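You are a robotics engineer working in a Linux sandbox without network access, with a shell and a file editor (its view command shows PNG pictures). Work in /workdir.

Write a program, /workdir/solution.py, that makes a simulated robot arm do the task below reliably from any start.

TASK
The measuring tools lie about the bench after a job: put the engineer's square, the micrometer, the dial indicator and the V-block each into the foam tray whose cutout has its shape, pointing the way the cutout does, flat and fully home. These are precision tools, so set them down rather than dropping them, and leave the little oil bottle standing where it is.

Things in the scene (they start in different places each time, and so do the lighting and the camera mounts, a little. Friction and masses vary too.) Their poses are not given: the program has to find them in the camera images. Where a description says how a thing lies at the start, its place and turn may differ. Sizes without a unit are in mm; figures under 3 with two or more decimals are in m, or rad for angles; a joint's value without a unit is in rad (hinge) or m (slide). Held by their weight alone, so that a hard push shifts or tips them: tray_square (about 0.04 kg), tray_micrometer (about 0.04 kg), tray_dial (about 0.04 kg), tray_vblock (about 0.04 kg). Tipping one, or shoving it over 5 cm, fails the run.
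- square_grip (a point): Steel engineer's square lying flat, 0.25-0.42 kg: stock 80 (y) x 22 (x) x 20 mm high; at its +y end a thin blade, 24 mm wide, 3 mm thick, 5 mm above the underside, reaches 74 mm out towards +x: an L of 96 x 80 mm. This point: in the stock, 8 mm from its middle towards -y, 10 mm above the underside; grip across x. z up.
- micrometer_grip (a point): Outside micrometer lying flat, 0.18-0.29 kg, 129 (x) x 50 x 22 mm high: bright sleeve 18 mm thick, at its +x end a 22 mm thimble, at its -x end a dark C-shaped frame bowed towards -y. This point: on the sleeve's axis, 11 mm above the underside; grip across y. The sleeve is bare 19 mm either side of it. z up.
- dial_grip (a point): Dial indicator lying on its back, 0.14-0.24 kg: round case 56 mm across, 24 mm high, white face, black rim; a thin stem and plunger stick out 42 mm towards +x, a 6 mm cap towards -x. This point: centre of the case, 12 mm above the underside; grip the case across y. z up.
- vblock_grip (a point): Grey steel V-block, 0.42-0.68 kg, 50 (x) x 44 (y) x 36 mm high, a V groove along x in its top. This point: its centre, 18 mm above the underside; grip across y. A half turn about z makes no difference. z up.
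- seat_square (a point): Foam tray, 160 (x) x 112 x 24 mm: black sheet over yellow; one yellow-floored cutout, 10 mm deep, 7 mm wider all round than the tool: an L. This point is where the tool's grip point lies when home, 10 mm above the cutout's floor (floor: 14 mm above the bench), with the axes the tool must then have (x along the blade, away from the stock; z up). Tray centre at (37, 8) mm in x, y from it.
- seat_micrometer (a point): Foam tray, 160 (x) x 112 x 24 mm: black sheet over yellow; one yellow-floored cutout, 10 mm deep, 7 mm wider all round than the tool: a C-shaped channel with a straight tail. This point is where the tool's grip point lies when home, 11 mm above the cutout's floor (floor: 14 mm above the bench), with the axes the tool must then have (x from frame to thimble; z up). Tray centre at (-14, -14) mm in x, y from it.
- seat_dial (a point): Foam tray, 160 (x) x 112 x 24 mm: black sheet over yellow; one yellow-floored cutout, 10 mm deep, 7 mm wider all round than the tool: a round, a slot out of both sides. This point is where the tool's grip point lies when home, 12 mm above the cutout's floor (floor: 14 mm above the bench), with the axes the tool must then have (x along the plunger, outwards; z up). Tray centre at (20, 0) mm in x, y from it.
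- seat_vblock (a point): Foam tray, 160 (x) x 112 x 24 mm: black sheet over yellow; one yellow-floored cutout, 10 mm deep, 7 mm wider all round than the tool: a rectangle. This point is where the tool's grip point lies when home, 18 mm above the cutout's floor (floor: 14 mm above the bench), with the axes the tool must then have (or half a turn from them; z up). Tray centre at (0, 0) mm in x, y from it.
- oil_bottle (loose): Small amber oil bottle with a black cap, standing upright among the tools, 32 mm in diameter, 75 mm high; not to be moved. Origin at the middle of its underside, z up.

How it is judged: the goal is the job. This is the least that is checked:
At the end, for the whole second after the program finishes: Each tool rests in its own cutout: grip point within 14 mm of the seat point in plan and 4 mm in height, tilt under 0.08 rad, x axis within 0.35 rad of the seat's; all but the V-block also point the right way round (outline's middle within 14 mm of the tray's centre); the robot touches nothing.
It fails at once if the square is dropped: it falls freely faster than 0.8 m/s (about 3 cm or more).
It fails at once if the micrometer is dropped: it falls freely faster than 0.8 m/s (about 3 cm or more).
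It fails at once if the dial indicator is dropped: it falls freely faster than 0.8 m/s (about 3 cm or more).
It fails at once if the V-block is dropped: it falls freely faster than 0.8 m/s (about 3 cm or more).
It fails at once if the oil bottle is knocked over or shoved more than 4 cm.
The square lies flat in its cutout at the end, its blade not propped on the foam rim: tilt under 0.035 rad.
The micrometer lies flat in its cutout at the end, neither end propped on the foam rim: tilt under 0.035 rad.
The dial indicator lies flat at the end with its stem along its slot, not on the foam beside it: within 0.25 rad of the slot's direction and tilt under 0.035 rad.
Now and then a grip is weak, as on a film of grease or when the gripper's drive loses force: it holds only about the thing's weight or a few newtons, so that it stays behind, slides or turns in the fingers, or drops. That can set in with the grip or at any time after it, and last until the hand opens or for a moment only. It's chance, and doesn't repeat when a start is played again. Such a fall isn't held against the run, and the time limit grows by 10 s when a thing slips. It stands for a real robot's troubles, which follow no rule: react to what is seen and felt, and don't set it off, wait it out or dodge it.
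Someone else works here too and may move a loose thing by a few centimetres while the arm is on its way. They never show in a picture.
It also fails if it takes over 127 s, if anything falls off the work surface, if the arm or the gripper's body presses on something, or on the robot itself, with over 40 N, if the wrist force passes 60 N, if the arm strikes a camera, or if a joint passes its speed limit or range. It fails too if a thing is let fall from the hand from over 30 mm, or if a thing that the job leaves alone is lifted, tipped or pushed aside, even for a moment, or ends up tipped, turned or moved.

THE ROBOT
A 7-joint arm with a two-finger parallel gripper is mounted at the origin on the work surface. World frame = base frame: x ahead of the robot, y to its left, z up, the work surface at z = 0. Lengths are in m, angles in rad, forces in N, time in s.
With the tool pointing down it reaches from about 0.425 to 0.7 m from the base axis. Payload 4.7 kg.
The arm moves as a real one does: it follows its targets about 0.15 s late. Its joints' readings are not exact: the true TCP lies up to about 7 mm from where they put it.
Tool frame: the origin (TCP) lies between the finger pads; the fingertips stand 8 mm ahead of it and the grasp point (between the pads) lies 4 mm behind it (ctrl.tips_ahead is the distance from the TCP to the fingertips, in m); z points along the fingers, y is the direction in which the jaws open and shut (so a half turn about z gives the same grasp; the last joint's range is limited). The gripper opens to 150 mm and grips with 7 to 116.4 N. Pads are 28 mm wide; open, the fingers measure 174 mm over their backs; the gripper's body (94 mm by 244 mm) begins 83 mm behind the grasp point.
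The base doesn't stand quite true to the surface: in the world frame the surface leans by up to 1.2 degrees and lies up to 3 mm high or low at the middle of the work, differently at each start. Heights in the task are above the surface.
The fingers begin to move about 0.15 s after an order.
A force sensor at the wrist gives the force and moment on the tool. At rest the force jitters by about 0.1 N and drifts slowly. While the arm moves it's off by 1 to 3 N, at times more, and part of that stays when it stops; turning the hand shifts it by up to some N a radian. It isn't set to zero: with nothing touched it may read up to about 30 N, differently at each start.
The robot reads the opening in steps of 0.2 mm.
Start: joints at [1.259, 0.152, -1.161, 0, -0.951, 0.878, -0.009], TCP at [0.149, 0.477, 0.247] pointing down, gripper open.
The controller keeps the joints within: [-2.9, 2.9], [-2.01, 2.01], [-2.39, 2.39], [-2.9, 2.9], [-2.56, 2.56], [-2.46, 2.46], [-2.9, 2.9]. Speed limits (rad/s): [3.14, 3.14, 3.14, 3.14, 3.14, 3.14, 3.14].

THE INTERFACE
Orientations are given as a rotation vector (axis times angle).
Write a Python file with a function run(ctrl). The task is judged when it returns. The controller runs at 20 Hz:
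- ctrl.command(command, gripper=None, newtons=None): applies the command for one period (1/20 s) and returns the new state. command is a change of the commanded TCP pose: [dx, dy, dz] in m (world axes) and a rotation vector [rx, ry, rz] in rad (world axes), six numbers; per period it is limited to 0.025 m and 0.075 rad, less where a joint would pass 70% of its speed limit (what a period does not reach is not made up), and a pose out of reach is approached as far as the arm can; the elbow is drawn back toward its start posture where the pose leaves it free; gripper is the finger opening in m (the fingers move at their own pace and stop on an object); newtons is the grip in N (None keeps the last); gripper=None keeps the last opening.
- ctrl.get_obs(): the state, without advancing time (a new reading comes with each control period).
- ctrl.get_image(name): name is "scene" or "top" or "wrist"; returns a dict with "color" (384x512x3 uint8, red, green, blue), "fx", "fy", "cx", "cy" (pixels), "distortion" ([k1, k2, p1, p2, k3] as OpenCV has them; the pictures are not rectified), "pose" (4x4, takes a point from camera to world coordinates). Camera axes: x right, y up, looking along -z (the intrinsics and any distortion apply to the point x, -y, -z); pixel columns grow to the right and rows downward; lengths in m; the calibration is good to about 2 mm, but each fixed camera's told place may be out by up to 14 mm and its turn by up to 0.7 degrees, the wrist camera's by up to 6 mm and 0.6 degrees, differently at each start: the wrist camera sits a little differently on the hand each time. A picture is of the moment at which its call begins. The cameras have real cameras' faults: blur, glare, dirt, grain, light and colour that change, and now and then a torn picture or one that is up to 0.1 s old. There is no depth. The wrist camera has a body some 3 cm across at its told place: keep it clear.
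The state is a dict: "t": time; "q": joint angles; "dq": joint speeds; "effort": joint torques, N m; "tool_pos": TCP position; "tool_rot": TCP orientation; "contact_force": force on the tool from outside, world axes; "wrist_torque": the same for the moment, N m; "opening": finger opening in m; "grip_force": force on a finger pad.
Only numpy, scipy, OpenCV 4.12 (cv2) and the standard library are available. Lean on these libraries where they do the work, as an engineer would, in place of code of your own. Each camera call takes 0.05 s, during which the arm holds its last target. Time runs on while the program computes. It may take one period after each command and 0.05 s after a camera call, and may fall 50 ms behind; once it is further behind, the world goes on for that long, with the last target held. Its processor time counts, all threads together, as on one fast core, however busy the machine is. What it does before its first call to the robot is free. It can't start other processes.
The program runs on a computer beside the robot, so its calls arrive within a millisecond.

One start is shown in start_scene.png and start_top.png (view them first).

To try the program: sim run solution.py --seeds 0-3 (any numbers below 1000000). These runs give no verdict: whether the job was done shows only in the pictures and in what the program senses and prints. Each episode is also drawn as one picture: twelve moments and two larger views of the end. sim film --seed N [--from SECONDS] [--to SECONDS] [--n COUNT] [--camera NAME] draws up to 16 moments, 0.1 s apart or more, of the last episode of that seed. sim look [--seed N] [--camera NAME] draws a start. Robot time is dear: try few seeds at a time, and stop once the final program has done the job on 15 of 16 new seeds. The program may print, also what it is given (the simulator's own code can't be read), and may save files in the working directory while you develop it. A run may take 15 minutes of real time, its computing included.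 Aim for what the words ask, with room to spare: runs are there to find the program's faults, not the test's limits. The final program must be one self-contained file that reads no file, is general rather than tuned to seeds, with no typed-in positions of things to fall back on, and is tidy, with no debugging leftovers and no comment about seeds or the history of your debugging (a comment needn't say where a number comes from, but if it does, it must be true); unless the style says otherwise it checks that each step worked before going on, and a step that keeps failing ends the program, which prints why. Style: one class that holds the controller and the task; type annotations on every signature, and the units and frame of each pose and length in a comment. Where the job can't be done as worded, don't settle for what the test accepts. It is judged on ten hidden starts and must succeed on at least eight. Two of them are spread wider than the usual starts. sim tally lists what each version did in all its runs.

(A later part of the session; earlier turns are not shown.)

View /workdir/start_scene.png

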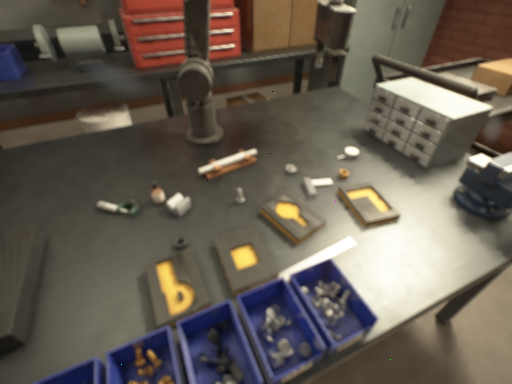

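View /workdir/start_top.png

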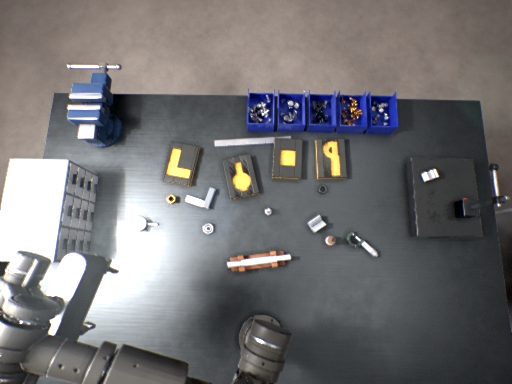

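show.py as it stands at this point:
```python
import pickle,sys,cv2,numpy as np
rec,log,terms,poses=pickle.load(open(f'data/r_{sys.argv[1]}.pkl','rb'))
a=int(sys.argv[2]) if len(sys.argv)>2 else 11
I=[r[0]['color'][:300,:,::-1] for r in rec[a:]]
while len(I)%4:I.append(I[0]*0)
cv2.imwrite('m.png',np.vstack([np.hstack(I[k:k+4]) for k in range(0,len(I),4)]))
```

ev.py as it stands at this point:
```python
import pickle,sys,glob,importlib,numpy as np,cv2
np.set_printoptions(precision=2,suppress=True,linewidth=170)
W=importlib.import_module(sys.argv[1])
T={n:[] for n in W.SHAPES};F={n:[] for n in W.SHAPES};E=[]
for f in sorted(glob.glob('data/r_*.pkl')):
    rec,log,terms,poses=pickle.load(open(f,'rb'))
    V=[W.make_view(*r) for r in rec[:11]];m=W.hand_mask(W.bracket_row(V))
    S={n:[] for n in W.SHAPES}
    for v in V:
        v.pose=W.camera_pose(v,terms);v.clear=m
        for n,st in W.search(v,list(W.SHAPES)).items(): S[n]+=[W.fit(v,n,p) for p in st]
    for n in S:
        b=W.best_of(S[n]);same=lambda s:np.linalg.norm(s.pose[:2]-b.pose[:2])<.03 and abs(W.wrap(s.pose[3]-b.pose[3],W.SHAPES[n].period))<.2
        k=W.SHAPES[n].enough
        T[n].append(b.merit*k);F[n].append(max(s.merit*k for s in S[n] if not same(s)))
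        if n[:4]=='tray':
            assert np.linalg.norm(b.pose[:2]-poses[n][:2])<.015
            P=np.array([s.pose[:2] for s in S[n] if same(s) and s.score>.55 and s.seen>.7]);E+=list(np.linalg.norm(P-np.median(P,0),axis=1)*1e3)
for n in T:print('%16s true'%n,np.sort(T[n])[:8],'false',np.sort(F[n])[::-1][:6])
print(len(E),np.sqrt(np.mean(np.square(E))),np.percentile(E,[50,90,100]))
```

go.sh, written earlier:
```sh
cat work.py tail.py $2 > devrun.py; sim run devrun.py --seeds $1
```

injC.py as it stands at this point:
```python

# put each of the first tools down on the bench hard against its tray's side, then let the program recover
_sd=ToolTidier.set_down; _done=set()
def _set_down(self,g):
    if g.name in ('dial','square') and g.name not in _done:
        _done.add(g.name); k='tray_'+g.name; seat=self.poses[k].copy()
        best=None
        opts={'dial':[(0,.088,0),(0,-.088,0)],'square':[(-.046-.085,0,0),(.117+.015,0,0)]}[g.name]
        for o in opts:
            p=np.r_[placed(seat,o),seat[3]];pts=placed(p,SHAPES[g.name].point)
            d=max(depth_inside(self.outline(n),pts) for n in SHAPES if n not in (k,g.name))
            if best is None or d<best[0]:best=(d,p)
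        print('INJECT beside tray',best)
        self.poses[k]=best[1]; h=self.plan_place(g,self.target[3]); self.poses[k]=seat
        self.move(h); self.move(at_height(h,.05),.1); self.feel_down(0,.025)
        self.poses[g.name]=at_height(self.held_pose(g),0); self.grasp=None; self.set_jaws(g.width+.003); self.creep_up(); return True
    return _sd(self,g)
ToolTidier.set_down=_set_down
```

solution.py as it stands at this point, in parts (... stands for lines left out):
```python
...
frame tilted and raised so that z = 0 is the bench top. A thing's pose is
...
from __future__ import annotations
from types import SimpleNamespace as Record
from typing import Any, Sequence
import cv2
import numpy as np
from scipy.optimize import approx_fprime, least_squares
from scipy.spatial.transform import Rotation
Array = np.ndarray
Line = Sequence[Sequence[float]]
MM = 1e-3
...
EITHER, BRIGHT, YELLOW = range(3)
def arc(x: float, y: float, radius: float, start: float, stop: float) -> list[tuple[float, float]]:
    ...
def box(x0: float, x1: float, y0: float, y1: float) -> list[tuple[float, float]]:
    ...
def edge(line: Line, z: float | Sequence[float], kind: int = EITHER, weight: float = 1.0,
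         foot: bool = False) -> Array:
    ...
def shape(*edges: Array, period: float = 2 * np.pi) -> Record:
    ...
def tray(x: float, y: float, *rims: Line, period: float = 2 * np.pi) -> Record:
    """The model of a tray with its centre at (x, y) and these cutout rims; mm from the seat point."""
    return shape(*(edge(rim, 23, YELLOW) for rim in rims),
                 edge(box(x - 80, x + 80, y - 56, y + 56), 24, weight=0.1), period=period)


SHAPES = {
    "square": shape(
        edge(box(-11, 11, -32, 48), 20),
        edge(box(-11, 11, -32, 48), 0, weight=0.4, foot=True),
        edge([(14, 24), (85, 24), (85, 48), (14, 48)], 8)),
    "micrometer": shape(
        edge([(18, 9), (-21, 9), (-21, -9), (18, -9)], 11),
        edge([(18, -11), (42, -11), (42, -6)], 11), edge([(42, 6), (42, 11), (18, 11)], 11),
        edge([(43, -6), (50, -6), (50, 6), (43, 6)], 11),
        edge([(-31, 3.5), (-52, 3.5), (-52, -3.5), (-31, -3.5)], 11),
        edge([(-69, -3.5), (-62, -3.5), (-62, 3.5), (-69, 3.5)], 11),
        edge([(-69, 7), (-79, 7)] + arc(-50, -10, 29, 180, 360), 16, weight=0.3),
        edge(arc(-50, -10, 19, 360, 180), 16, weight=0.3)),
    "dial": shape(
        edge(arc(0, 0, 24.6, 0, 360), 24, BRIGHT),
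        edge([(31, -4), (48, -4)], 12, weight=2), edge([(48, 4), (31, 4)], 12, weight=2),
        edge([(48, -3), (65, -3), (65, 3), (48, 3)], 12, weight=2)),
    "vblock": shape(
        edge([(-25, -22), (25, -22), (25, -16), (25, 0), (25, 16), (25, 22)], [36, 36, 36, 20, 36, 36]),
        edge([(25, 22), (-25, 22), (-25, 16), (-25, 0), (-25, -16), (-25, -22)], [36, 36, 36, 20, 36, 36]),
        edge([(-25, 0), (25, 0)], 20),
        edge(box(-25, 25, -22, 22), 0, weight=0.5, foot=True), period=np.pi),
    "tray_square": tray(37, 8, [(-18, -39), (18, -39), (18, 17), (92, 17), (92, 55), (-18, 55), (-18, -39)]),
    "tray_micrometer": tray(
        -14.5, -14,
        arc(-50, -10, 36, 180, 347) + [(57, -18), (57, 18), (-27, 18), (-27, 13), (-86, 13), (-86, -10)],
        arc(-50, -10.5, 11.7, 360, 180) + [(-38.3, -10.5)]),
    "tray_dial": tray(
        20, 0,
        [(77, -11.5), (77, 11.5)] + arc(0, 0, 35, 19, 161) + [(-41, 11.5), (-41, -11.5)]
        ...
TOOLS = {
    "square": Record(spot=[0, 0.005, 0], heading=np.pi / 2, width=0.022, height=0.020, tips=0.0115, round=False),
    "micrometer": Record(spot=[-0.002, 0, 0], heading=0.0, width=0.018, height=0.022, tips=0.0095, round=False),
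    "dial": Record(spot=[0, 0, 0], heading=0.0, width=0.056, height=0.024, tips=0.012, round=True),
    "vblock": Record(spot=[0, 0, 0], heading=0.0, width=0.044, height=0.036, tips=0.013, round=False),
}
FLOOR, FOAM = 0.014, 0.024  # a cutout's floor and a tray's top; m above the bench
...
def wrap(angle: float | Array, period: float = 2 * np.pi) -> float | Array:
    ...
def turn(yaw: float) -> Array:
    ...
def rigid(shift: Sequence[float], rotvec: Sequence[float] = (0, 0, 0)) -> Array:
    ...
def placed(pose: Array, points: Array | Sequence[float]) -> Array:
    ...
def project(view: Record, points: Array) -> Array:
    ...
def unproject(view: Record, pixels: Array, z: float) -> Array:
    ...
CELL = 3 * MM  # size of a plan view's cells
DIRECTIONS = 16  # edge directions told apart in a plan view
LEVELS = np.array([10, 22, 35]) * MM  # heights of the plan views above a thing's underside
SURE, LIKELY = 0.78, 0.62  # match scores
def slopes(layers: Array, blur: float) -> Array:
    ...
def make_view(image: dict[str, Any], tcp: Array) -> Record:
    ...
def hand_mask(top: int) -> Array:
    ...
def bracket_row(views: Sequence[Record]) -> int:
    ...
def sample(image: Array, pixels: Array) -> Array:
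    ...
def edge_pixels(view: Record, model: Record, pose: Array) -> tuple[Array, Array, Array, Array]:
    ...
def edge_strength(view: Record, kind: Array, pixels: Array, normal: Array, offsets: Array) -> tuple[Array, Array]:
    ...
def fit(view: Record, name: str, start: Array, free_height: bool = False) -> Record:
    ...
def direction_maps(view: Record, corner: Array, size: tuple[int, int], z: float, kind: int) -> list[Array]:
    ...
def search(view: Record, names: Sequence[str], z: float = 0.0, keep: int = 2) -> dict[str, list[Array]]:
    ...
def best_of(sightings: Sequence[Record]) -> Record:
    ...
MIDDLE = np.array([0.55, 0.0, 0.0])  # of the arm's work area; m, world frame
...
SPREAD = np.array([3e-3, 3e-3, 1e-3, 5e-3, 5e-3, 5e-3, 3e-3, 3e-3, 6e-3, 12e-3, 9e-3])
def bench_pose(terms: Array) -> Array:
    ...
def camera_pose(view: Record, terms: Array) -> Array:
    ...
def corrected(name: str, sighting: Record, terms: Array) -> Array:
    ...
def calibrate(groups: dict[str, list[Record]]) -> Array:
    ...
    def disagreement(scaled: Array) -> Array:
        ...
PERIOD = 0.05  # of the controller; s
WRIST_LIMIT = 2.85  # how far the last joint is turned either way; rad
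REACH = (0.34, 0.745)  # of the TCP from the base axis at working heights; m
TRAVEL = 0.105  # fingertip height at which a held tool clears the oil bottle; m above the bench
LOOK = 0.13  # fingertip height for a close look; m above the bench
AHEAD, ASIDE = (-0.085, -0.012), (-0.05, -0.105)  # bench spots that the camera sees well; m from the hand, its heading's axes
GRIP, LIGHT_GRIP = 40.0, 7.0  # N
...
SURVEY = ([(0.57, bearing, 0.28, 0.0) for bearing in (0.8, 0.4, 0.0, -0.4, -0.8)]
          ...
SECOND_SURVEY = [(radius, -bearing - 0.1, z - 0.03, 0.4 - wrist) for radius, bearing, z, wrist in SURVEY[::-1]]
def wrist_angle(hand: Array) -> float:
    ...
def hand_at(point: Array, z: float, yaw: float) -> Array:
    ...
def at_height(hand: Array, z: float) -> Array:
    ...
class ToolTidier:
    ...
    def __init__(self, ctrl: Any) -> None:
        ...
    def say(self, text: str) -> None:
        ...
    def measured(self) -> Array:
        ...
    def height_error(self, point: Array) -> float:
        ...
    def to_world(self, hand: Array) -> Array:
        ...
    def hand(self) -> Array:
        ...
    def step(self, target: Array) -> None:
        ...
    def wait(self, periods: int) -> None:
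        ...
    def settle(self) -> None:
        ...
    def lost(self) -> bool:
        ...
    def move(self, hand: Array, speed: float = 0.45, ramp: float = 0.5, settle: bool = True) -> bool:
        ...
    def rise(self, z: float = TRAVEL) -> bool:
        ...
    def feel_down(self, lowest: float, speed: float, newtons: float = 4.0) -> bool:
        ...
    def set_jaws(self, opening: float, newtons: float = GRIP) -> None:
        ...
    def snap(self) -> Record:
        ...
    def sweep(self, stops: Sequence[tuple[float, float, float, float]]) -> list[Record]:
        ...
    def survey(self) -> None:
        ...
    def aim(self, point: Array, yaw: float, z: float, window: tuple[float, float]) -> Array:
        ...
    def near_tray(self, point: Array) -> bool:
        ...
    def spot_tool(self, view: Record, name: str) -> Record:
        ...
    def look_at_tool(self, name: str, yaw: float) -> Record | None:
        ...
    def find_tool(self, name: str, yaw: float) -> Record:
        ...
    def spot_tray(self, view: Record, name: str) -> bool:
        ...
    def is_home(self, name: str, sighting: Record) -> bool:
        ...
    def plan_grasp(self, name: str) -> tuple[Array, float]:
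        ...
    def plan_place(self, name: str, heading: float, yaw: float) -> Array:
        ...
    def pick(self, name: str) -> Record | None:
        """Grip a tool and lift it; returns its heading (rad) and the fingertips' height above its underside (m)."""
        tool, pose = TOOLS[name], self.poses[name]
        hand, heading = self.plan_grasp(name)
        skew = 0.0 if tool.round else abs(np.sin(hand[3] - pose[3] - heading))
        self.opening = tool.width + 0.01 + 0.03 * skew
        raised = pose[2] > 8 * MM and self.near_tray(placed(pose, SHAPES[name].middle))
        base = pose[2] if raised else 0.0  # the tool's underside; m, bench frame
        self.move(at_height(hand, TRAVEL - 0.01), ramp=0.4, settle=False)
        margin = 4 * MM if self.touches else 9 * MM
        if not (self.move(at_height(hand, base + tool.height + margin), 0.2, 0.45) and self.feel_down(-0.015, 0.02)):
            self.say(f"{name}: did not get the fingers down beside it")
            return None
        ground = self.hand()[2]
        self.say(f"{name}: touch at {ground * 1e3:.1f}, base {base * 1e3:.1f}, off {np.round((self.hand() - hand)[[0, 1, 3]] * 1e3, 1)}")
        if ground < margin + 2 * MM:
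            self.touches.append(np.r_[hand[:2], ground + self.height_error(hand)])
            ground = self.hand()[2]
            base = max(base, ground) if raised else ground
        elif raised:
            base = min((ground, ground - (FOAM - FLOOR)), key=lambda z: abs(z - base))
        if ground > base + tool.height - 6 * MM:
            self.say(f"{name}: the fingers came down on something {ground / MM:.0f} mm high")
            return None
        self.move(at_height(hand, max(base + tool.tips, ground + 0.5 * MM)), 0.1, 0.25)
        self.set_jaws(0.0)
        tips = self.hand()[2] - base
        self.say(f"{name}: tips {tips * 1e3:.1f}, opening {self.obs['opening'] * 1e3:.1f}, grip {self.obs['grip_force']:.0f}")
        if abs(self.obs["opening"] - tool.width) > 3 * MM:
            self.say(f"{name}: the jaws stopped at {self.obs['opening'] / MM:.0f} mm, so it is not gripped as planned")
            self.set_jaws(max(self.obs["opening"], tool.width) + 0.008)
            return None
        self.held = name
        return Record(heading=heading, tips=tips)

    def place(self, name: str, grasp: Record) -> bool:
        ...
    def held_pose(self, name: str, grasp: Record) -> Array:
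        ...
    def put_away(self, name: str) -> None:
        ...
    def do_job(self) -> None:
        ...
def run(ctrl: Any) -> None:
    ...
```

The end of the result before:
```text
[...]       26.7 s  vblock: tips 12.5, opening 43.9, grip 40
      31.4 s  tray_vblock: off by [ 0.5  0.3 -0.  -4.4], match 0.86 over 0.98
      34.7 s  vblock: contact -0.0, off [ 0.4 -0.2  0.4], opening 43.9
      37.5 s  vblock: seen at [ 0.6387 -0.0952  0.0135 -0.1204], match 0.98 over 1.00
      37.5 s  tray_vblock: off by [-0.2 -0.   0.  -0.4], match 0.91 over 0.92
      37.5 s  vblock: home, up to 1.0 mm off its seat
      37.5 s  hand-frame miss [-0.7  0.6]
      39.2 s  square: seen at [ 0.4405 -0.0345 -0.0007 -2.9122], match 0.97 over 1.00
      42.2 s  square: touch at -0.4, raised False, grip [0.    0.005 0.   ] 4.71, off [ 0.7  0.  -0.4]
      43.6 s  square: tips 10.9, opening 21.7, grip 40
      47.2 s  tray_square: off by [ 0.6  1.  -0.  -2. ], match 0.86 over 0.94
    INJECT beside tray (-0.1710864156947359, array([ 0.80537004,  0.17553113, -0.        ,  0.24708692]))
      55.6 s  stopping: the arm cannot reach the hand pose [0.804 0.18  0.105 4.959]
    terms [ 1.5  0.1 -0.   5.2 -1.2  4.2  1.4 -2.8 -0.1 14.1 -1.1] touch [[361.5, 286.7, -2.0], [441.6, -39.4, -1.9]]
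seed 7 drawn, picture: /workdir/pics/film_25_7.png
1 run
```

```bash
cd /workdir; python3 - <<'E'
s=open('work.py').read()
def rep(a,b):
    global s
    assert s.count(a)==1,(a,s.count(a)); s=s.replace(a,b)
rep("        margin = 4 * MM if self.touches else 9 * MM\n","        margin = 5 * MM if self.touches else 14 * MM  # how far off the bench's height may be\n")
rep("self.feel_down(margin - 2 * MM, 0.02) or self.feel_down(-0.015, 0.01)","self.feel_down(margin / 2, 0.02) or self.feel_down(-0.02, 0.011)")
open('work.py','w').write(s)
s=open('injC.py').read()
s=s.replace("('dial','square')","('dial',)").replace("(0,.088,0),(0,-.088,0)","(0,.089,0),(0,-.089,0)")
s+='''
_str=ToolTidier.straddle; _d2=set()
def _straddle(self,g):
    if g.name not in _d2 and g.name!='dial':
        _d2.add(g.name); o={'square':[0,.02,0],'micrometer':[.02,0,0],'vblock':[.022,0,0]}[g.name]
        g.hand=np.r_[placed(g.hand,o),g.hand[3]]; print('INJECT stale',o)
    return _str(self,g)
ToolTidier.straddle=_straddle
_sv=ToolTidier.survey
def _survey(self):
    _sv(self); self.put_away('dial'); self.to_do.discard('dial')
ToolTidier.survey=_survey
'''
open('injC.py','w').write(s)
E
bash go.sh 3 injC.py; python3 show.py 619379 11
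```

View /workdir/m.png

```text
seed 3: stopped at 147.01 s: out of time (147.01 s, 1.7 s of it while the program computed)
  peaks (forces smoothed over 0.04 s; joint_speed as a share of its limit): {'wrist_N': 15.33, 'joint_speed': 0.57}; upsets: ['square was moved 25 mm at 4.2 s']
  printed:
    key 619379
      17.9 s  found square (0.91), micrometer (0.89), dial (0.95), vblock (0.85), tray_square (0.93), tray_micrometer (0.90), tray_dial (0.90), tray_vblock (0.93)
      19.9 s  dial: seen at [ 0.4158 -0.1118 -0.0024  1.2029], match 0.96 over 1.00
      24.1 s  dial: touch at -4.2, raised False, grip [0. 0. 0.] 3.14, off [-0.1 -0.3 -0.5]
      25.6 s  dial: tips 11.4, opening 55.1, grip 40
      29.1 s  tray_dial: off by [ 1.1 -0.5 -0.   2.6], match 0.88 over 0.99
    INJECT beside tray (-0.07901254974636246, array([ 0.5598398 , -0.3330341 , -0.        ,  0.14228162]))
      36.6 s  dial: seen at [ 0.5578 -0.3368 -0.002   0.1029], match 0.96 over 1.00
      36.6 s  tray_dial: off by [ -1.    3.2  -0.  -12.5], match 0.88 over 0.97
      41.2 s  dial: touch at 0.5, raised False, grip [0. 0. 0.] -0.94, off [ 0.1 -0.4 -0.7]
      42.9 s  dial: tips 11.3, opening 55.1, grip 40
      45.8 s  tray_dial: off by [ 1.1  2.6 -0.  -5. ], match 0.82 over 0.97
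      49.1 s  dial: contact 0.6, off [ 0.1 -0.1 -0.5], opening 55.1
      51.9 s  dial: seen at [ 0.5479 -0.2376  0.0125  6.4058], match 0.97 over 1.00
      51.9 s  tray_dial: off by [-0.  -0.1 -0.  -1.2], match 0.90 over 0.96
      51.9 s  dial: home, up to 1.8 mm off its seat
      55.0 s  micrometer: seen at [ 0.43   -0.4546  0.0004 -3.0023], match 0.87 over 1.00
    INJECT stale [0.02, 0, 0]
      58.4 s  micrometer: touch at -1.7, raised False, grip [-0.002  0.     0.   ] 0.00, off [ 0.  -0.1  0.6]
      60.0 s  micrometer: tips 9.1, opening 20.7, grip 40
      63.5 s  tray_micrometer: off by [-0.  -0.3 -0.   1.3], match 0.89 over 0.98
      66.5 s  micrometer: contact 4.9, off [ 0.7 -0.3  0.7], opening 20.7
      66.5 s  micrometer: touched down early, easing the grip to let it settle
      70.3 s  micrometer: seen at [ 0.5717 -0.0649  0.0124  3.0479], match 0.76 over 0.84
      70.3 s  tray_micrometer: off by [ 0.4  0.7 -0.  -1.2], match 0.73 over 0.75
      70.3 s  micrometer: not home, up to 23.0 mm off its seat
      73.4 s  micrometer: touch at 23.7, raised True, grip [-0.002  0.     0.   ] 0.00, off [ 0.   0.1 -1.1]
      74.8 s  micrometer: tips 10.3, opening 17.3, grip 40
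      77.8 s  tray_micrometer: off by [ -1.2   0.9  -0.  -14.9], match 0.88 over 0.98
      81.2 s  micrometer: contact -0.7, off [ 0.1 -0.2 -2. ], opening 17.3
      83.9 s  micrometer: seen at [ 0.549  -0.0569  0.021   3.0898], match 0.91 over 0.92
      83.9 s  tray_micrometer: off by [ 0.2  0.7 -0.   2. ], match 0.87 over 0.75
      83.9 s  micrometer: home, up to 4.3 mm off its seat
      85.5 s  square: seen at [ 0.4841  0.2403 -0.0011  2.5246], match 0.96 over 1.00
    INJECT stale [0, 0.02, 0]
      87.7 s  square: touch at 18.5, raised False, grip [0.    0.005 0.   ] 1.57, off [ 0.3 -0.1 -0.3]
      89.5 s  square: tips 14.3, opening 0.5, grip 0
      89.5 s  square: the jaws stopped at 1 mm, so the grip is wrong
      92.4 s  square: seen at [ 0.4823  0.2395 -0.0013  2.5169], match 0.92 over 1.00
      95.7 s  square: touch at -1.2, raised False, grip [0.    0.005 0.   ] 1.57, off [ 0.1  0.1 -0.8]
      97.2 s  square: tips 10.7, opening 21.7, grip 40
     101.6 s  tray_square: off by [-2.1  1.6 -0.   0.1], match 0.93 over 0.99
     104.4 s  square: contact 6.5, off [ 0.  -0.  -0.7], opening 21.3
     104.4 s  square: touched down early, easing the grip to let it settle
     108.4 s  square: seen at [ 0.5453  0.3382  0.0163 -0.0974], match 0.96 over 1.00
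     108.4 s  tray_square: off by [ 0.4  0.2 -0.   0.9], match 0.90 over 1.00
     108.4 s  square: not home, up to 1.4 mm off its seat
     111.4 s  square: touch at 23.5, raised True, grip [0.    0.005 0.   ] 1.57, off [ 0.1  0.  -2.7]
     112.6 s  square: tips 10.1, opening 21.7, grip 40
     115.6 s  tray_square: off by [-1.8 -1.  -0.   1.6], match 0.93 over 0.99
     118.9 s  square: contact -0.6, off [-0.   0.2 -0.5], opening 21.7
     121.9 s  square: seen at [ 0.5462  0.3369  0.0165 -0.096 ], match 0.95 over 1.00
     121.9 s  tray_square: off by [3.4 0.2 0.  1.1], match 0.90 over 1.00
     121.9 s  square: home, up to 2.0 mm off its seat
     124.4 s  vblock: seen at [ 0.2831  0.3294 -0.0034  0.6265], match 0.97 over 1.00
    INJECT stale [0.022, 0, 0]
     128.2 s  vblock: touch at -0.9, raised False, grip [0. 0. 0.] 3.14, off [-0.1 -0.1 -0.7]
     129.7 s  vblock: tips 12.5, opening 43.9, grip 40
     133.5 s  tray_vblock: off by [-0.7 -0.3 -0.   6.7], match 0.92 over 0.98
     136.2 s  vblock: contact 10.1, off [1.3 0.4 0. ], opening 43.9
     136.2 s  vblock: touched down early, easing the grip to let it settle
     140.8 s  vblock: seen at [0.6643 0.1762 0.0227 2.9564], match 0.73 over 1.00
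     140.8 s  tray_vblock: off by [ 3.8 -0.6  0.  -1.8], match 0.72 over 0.92
     140.8 s  vblock: not home, up to 17.2 mm off its seat
     145.6 s  vblock: touch at 23.8, raised True, grip [0. 0. 0.] 0.00, off [-0.3  0.4 -0.9]
seed 3 drawn, picture: /workdir/pics/film_26_3.png
1 run
```

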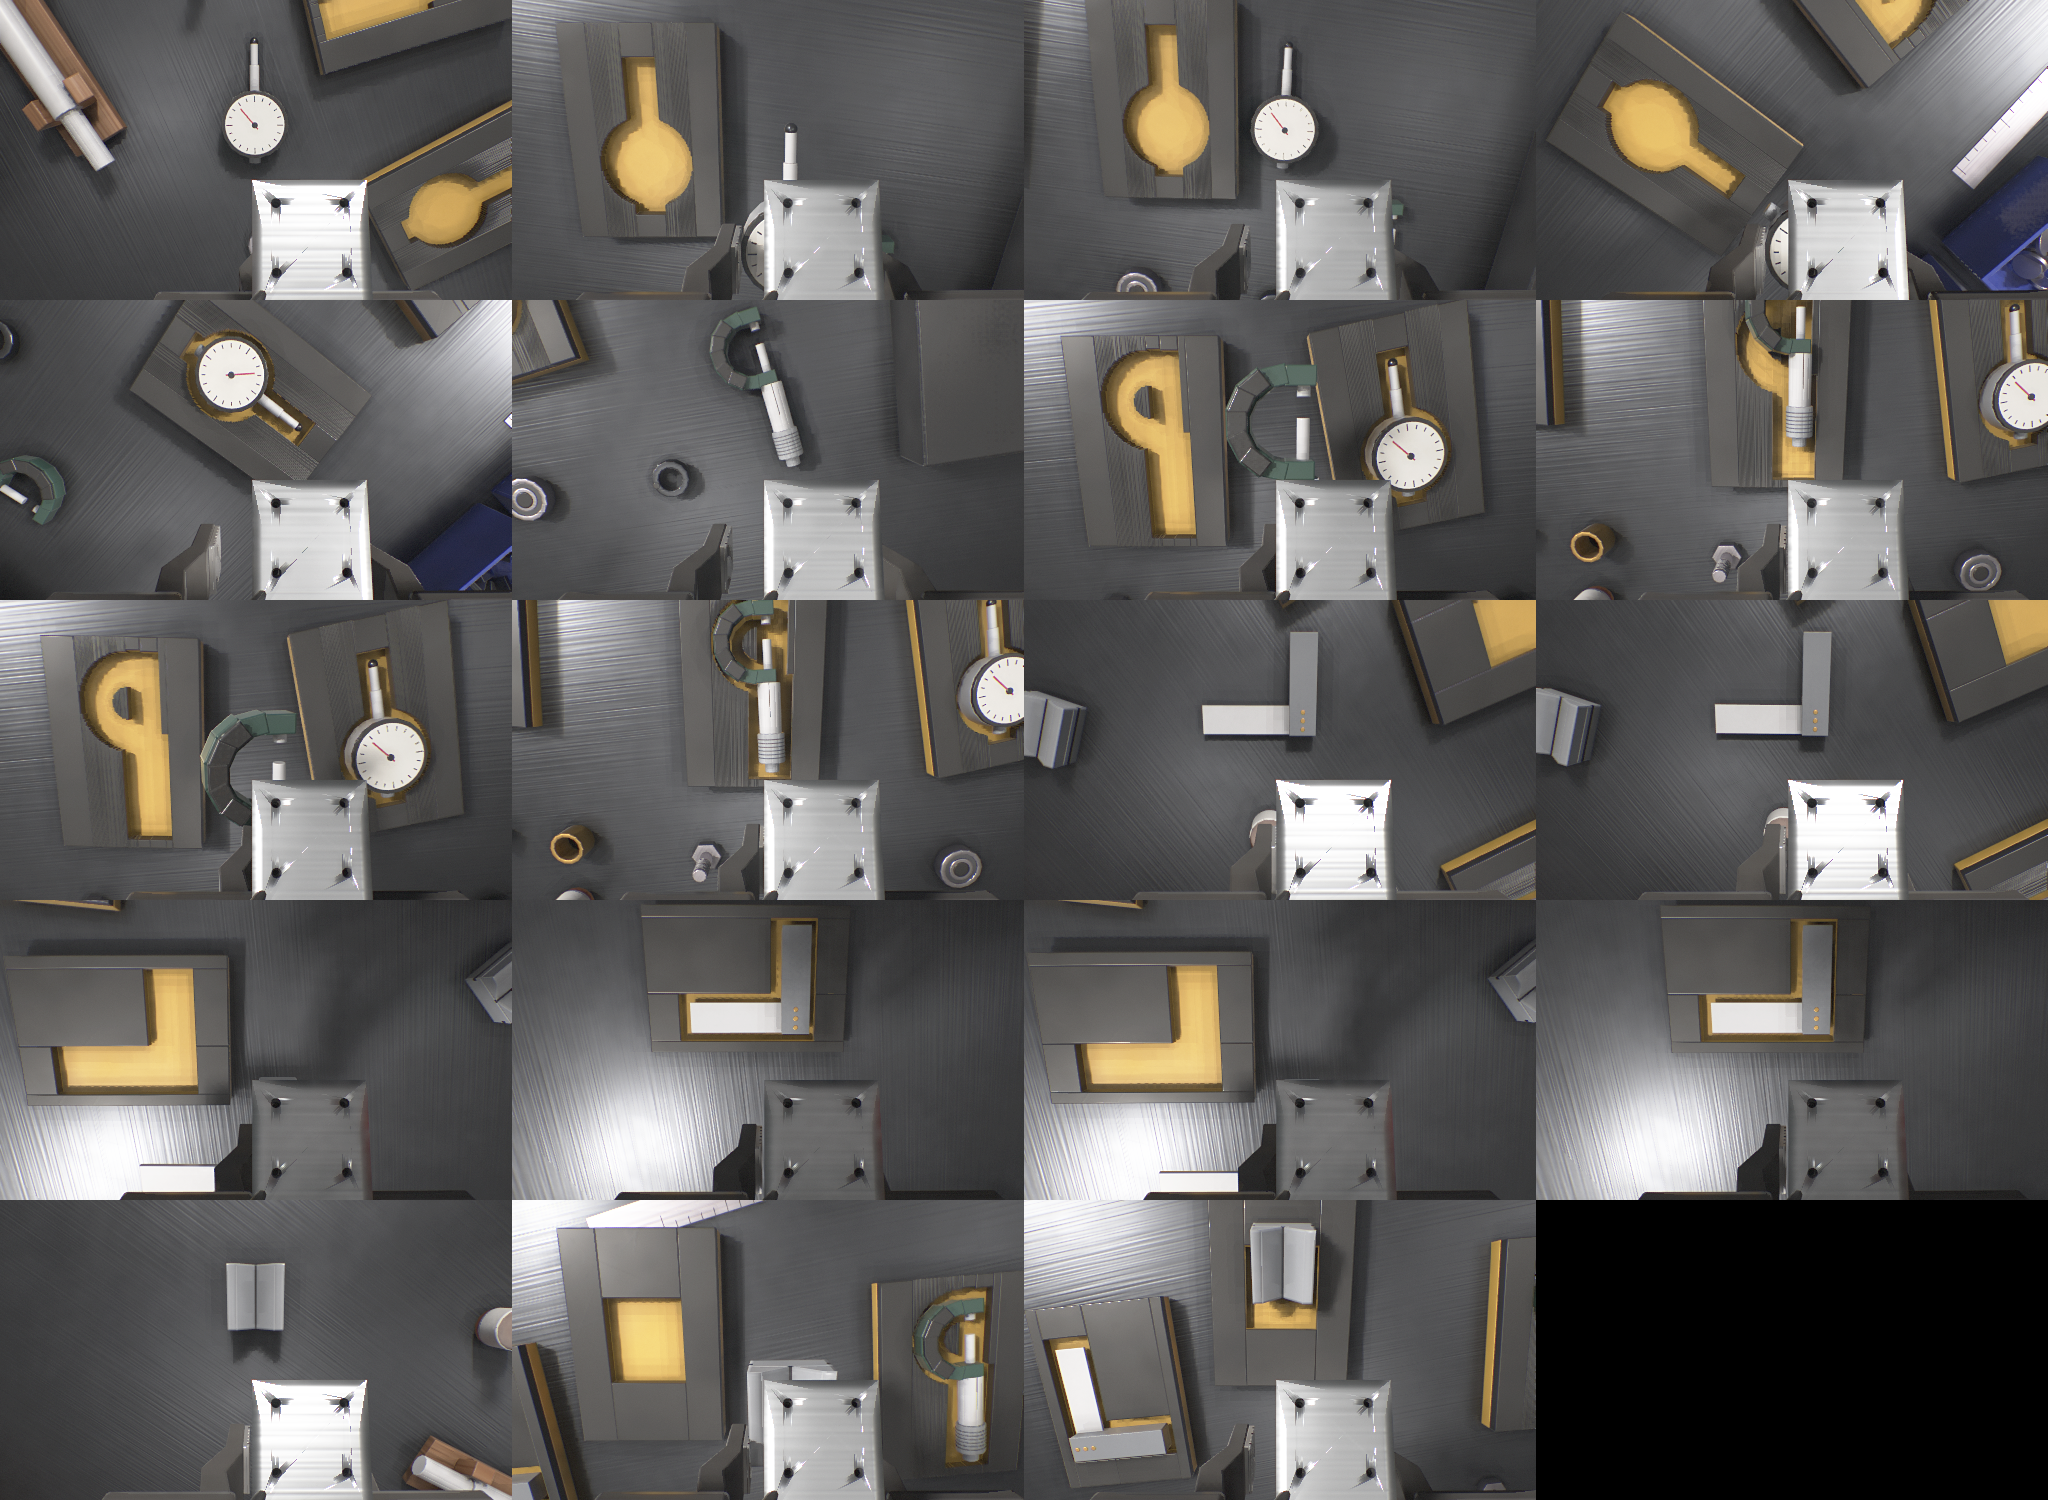

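```bash
cd /workdir; cat > t5.py <<'E'
import pickle,sys,glob,numpy as np,cv2
import work as W
np.set_printoptions(precision=1,suppress=True,linewidth=200)
acc={};Z={}
for f in sorted(glob.glob('data/r_*.pkl')):
    if any(k in f for k in ['862379','103615','237100','619379']):continue
    rec,log,terms,poses=pickle.load(open(f,'rb'))
    V=[W.make_view(*r) for r in rec[:11]];m=W.hand_mask(W.bracket_row(V))
    for r in rec[11:]:
        if abs(r[1][2]-.138)>.015:continue
        v=W.make_view(*r);v.pose=W.camera_pose(v,terms);v.clear=m
        c=W.unproject(v,np.array([[270,100.]]),0)[0]
        for n in ['micrometer','dial']:
          for z in (0,.014):
            s=W.best_of([W.fit(v,n,p) for p in W.search(v,[n],z)[n]])
            M=W.SHAPES[n]
            if s.score<.75 or np.linalg.norm(W.placed(s.pose,M.middle)[:2]-c[:2])>.04 or (z>0)!=(np.linalg.norm(s.pose[:2]-poses['tray_'+n][:2])<.015):continue
            Z.setdefault((n,z),[]).append(W.fit(v,n,s.pose,True).pose[2]-z)
            if n=='dial':continue
            x,y=np.meshgrid(np.arange(-90,60,.125),np.arange(20,-50,-.125));P=np.dstack([x*1e-3,y*1e-3,np.full_like(x,.011)])
            uv=W.project(v,W.placed(s.pose,P));w=W.sample(v.clear,uv);a=acc.setdefault(z,[0,0]);a[0]=a[0]+w*W.sample(v.layers,uv)[...,0];a[1]=a[1]+w
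for k in Z:print(k,np.array(Z[k])*1e3)
out=[]
for z in acc:
    I=cv2.cvtColor((acc[z][0]/(acc[z][1]+1e-6)).clip(0,255).astype('u1'),cv2.COLOR_GRAY2BGR)
    for q in W.SHAPES['micrometer'].point: cv2.circle(I,(round((q[0]*1e3+90)*8),round((20-q[1]*1e3)*8)),2,(0,0,255),-1)
    out.append(I)
cv2.imwrite('m.png',np.vstack(out))
E
python3 t5.py
```

View /workdir/m.png

```text
('micrometer', 0) [-2.7 -1.9  1.8  3.5  5.4  3.6 -3.5 -0.2]
('micrometer', 0.014) [3.1 5.5 3.4 4.9 3.3 4.2 5.6]
('dial', 0) [-2.4 -1.7 -3.8 -2.6 -0.1 -4.9 -1.9]
('dial', 0.014) [-1.7 -2.5 -0.4  0.9 -1.6 -2.9 -1.4]
```

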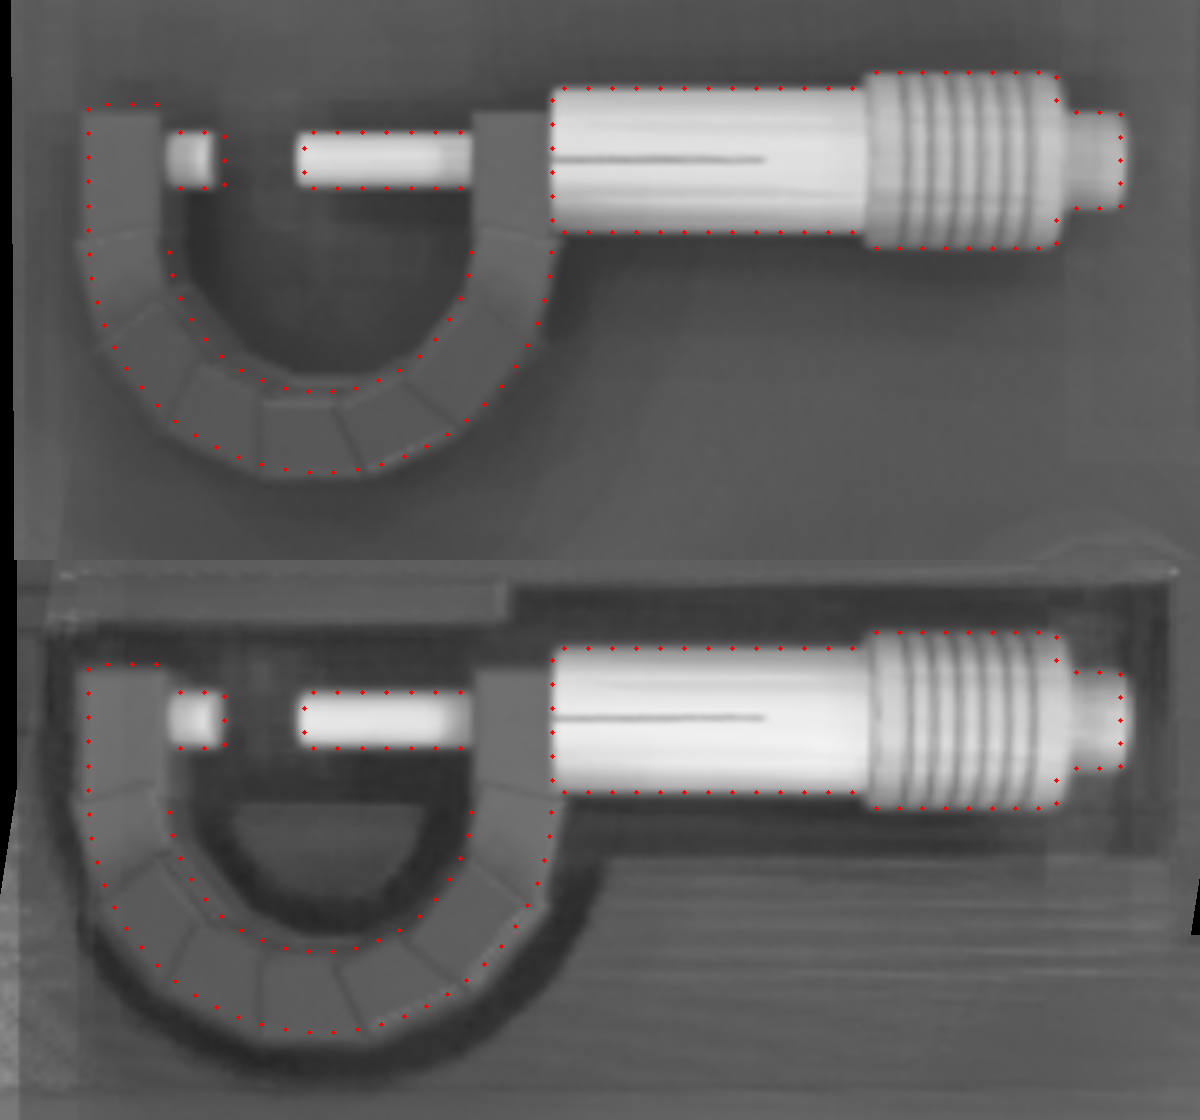

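```bash
cd /workdir; python3 - <<'E'
s=open('work.py').read()
def rep(a,b):
    global s
    assert s.count(a)==1,(a,s.count(a)); s=s.replace(a,b)
rep("(42, -11), (42, -6)], 11), edge([(42, 6), (42, 11)","(43, -11), (43, -6)], 11), edge([(43, 6), (43, 11)")
rep("(50, -6), (50, 6)","(50.7, -6), (50.7, 6)");rep("(-52, 3.5), (-52, -3.5)","(-53, 3.5), (-53, -3.5)");rep("(-62, -3.5), (-62, 3.5)","(-62.6, -3.5), (-62.6, 3.5)")
rep("edge([(-69, 7), (-79, 7)] + arc(-50, -10, 29, 180, 360), 16,","edge([(-69, 6), (-79, 6)] + arc(-50, -10, 29.5, 180, 360), 20,")
rep("arc(-50, -10, 19, 360, 180), 16","arc(-50, -10, 19, 360, 180), 20");rep("24.6, 0, 360","24.45, 0, 360")
rep("            underside = min(ground, margin)\n","            underside = ground if ground < margin else 0.0\n")
rep("< (6 if self.on_tray(grasp.name) else 3) * MM","< (6 if self.on_tray(grasp.name) else 2) * MM")
rep('''        shifted = abs(self.obs["opening"] - grasp.width) > 3 * MM or''','''        shifted = abs(self.obs["opening"] - grasp.width) > 2 * MM or''')
rep('''        A picture shows a slight tilt badly, so it only stands in for feeling the floor once the tool is reseated.
''','''        A picture shows a slight tilt badly, so much more is asked of it if the floor was not felt.
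''')
rep('''        down = name in self.bedded or (reseated and sighting.merit > SURE and off < 4.5 * MM)
        home = down and off < 6.5 * MM and pose[2] < FOAM - MM
''','''        if name in self.bedded:
            home = off < 6.5 * MM and pose[2] < FLOOR + 9 * MM
        else:
            home = off < (5 if reseated else 2.5) * MM and pose[2] < FLOOR + 4.5 * MM and sighting.merit > SURE
''')
open('work.py','w').write(s)
E
python3 t5.py; python3 ev.py work 2>&1 | head -5
cat > injD.py <<'E'

_sd=ToolTidier.set_down; _done=set()
def _set_down(self,g):
    if g.name not in _done:
        _done.add(g.name); k='tray_'+g.name; seat=self.poses[k].copy()
        p=np.r_[placed(seat,(-.014,-.070-.013-.012,0)),seat[3]]
        p=np.r_[placed(seat,(0,.042+.046,0)),seat[3]]
        self.poses[k]=p; h=self.plan_place(g,self.target[3]); self.poses[k]=seat
        self.move(h); self.move(at_height(h,.05),.1); self.feel_down(0,.025)
        self.grasp=None; self.set_jaws(g.width+.003); self.creep_up(); self.rise()
        return True
    return _sd(self,g)
def _survey(self):
    _sv(self); self.to_do={'square'}
_sv=ToolTidier.survey; ToolTidier.survey=_survey
def _set_down(self,g):
    if g.name not in _done:
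        _done.add(g.name); k='tray_'+g.name; seat=self.poses[k].copy()
        p=np.r_[placed(seat,(-.043-.024-.003,0,0)),seat[3]+np.pi]
        self.poses[k]=p; h=self.plan_place(g,self.target[3]); self.poses[k]=seat
        self.move(h); self.move(at_height(h,.05),.1); self.feel_down(0,.025)
        h2=at_height(h,self.hand()[2]+.0135); 
        self.move(at_height(h,self.hand()[2]+.002),.02); 
        h=self.to_bench(self.target); h[:2]+=(turn(seat[3])@[.009,0,0])[:2]; self.move(h,.02)
        self.poses[g.name]=at_height(self.held_pose(g),0); self.grasp=None; self.set_jaws(g.width+.002); self.creep_up(); return True
    return _sd(self,g)
ToolTidier.set_down=_set_down
E
bash go.sh 4 injD.py; python3 show.py 000478 11
```

View /workdir/m.png

```text
('micrometer', 0) [ -7.5 -10.6  -1.6  -0.9   1.5   0.5  -7.6  -3.8]
('micrometer', 0.014) [-1.7  2.2 -0.8  1.1 -0.9  2.1  1.6]
('dial', 0) [-0.9  0.4 -2.2 -0.9  1.7 -3.2 -0.2]
('dial', 0.014) [-0.2 -0.8  1.3  2.7  0.  -1.   0.2]
Traceback (most recent call last):
  File "/workdir/ev.py", line 17, in <module>
    assert np.linalg.norm(b.pose[:2]-poses[n][:2])<.015
           ^^^^^^^^^^^^^^^^^^^^^^^^^^^^^^^^^^^^^^^^^^^^
AssertionError
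seed 4: ran (64.86 s, 0.56 s of it while the program computed)
  peaks (forces smoothed over 0.04 s; joint_speed as a share of its limit): {'wrist_N': 14.66, 'joint_speed': 0.57}
  printed:
    key 000478
      17.7 s  found square (0.94), micrometer (0.83), dial (0.95), vblock (0.96), tray_square (0.85), tray_micrometer (0.85), tray_dial (0.87), tray_vblock (0.90)
      20.4 s  square: seen at [ 0.5933 -0.1985 -0.0009  0.9416], match 0.96 over 1.00
      23.9 s  square: touch at 2.7, raised False, grip [0.    0.005 0.   ] 4.71, off [ 0.4 -0.4  0.3]
      25.5 s  square: tips 10.6, opening 21.7, grip 40
      29.9 s  tray_square: off by [ 1.   0.8 -0.  11.8], match 0.81 over 0.96
      41.1 s  square: seen at [ 0.5559  0.355  -0.0032 -3.0241], match 0.94 over 1.00
      41.1 s  tray_square: off by [ 3.2  2.5 -0.   4.1], match 0.82 over 0.99
      43.1 s  square: touch at 21.7, raised False, grip [0.    0.005 0.   ] 4.71, off [-0.8  0.8 -1.9]
      43.1 s  square: the fingers came down on something 22 mm high
      43.1 s  square: sliding a tray out of the way
      46.1 s  square: seen at [ 0.5558  0.355  -0.0032 -3.0241], match 0.95 over 1.00
      46.1 s  tray_square: off by [20.4  3.9  0.  43.1], match 0.82 over 0.97
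      49.4 s  square: touch at -1.5, raised False, grip [ 0.    -0.008  0.   ] 4.71, off [0.3 0.  0. ]
      51.0 s  square: tips 10.7, opening 21.7, grip 40
      56.4 s  tray_square: off by [ 2.8 -2.2 -0.  15.4], match 0.84 over 0.92
      60.1 s  square: contact 1.1, off [  2.5  -0.7 -15. ], opening 21.7
      63.5 s  square: seen at [0.6489 0.3626 0.0124 0.1248], match 0.96 over 1.00
      63.5 s  tray_square: off by [  0.4   1.6  -0.  -16. ], match 0.86 over 0.96
      63.5 s  square: home, up to 3.7 mm off its seat
      63.5 s  all four tools are home
    terms [ 0.6  3.  -0.   4.5  1.   4.3  0.1 -1.8 -3.2 -0.6 23.7] touch [[589.3, -195.6, 2.7], [554.6, 363.0, 0.4]]
seed 4 drawn, picture: /workdir/pics/film_27_4.png
1 run
```

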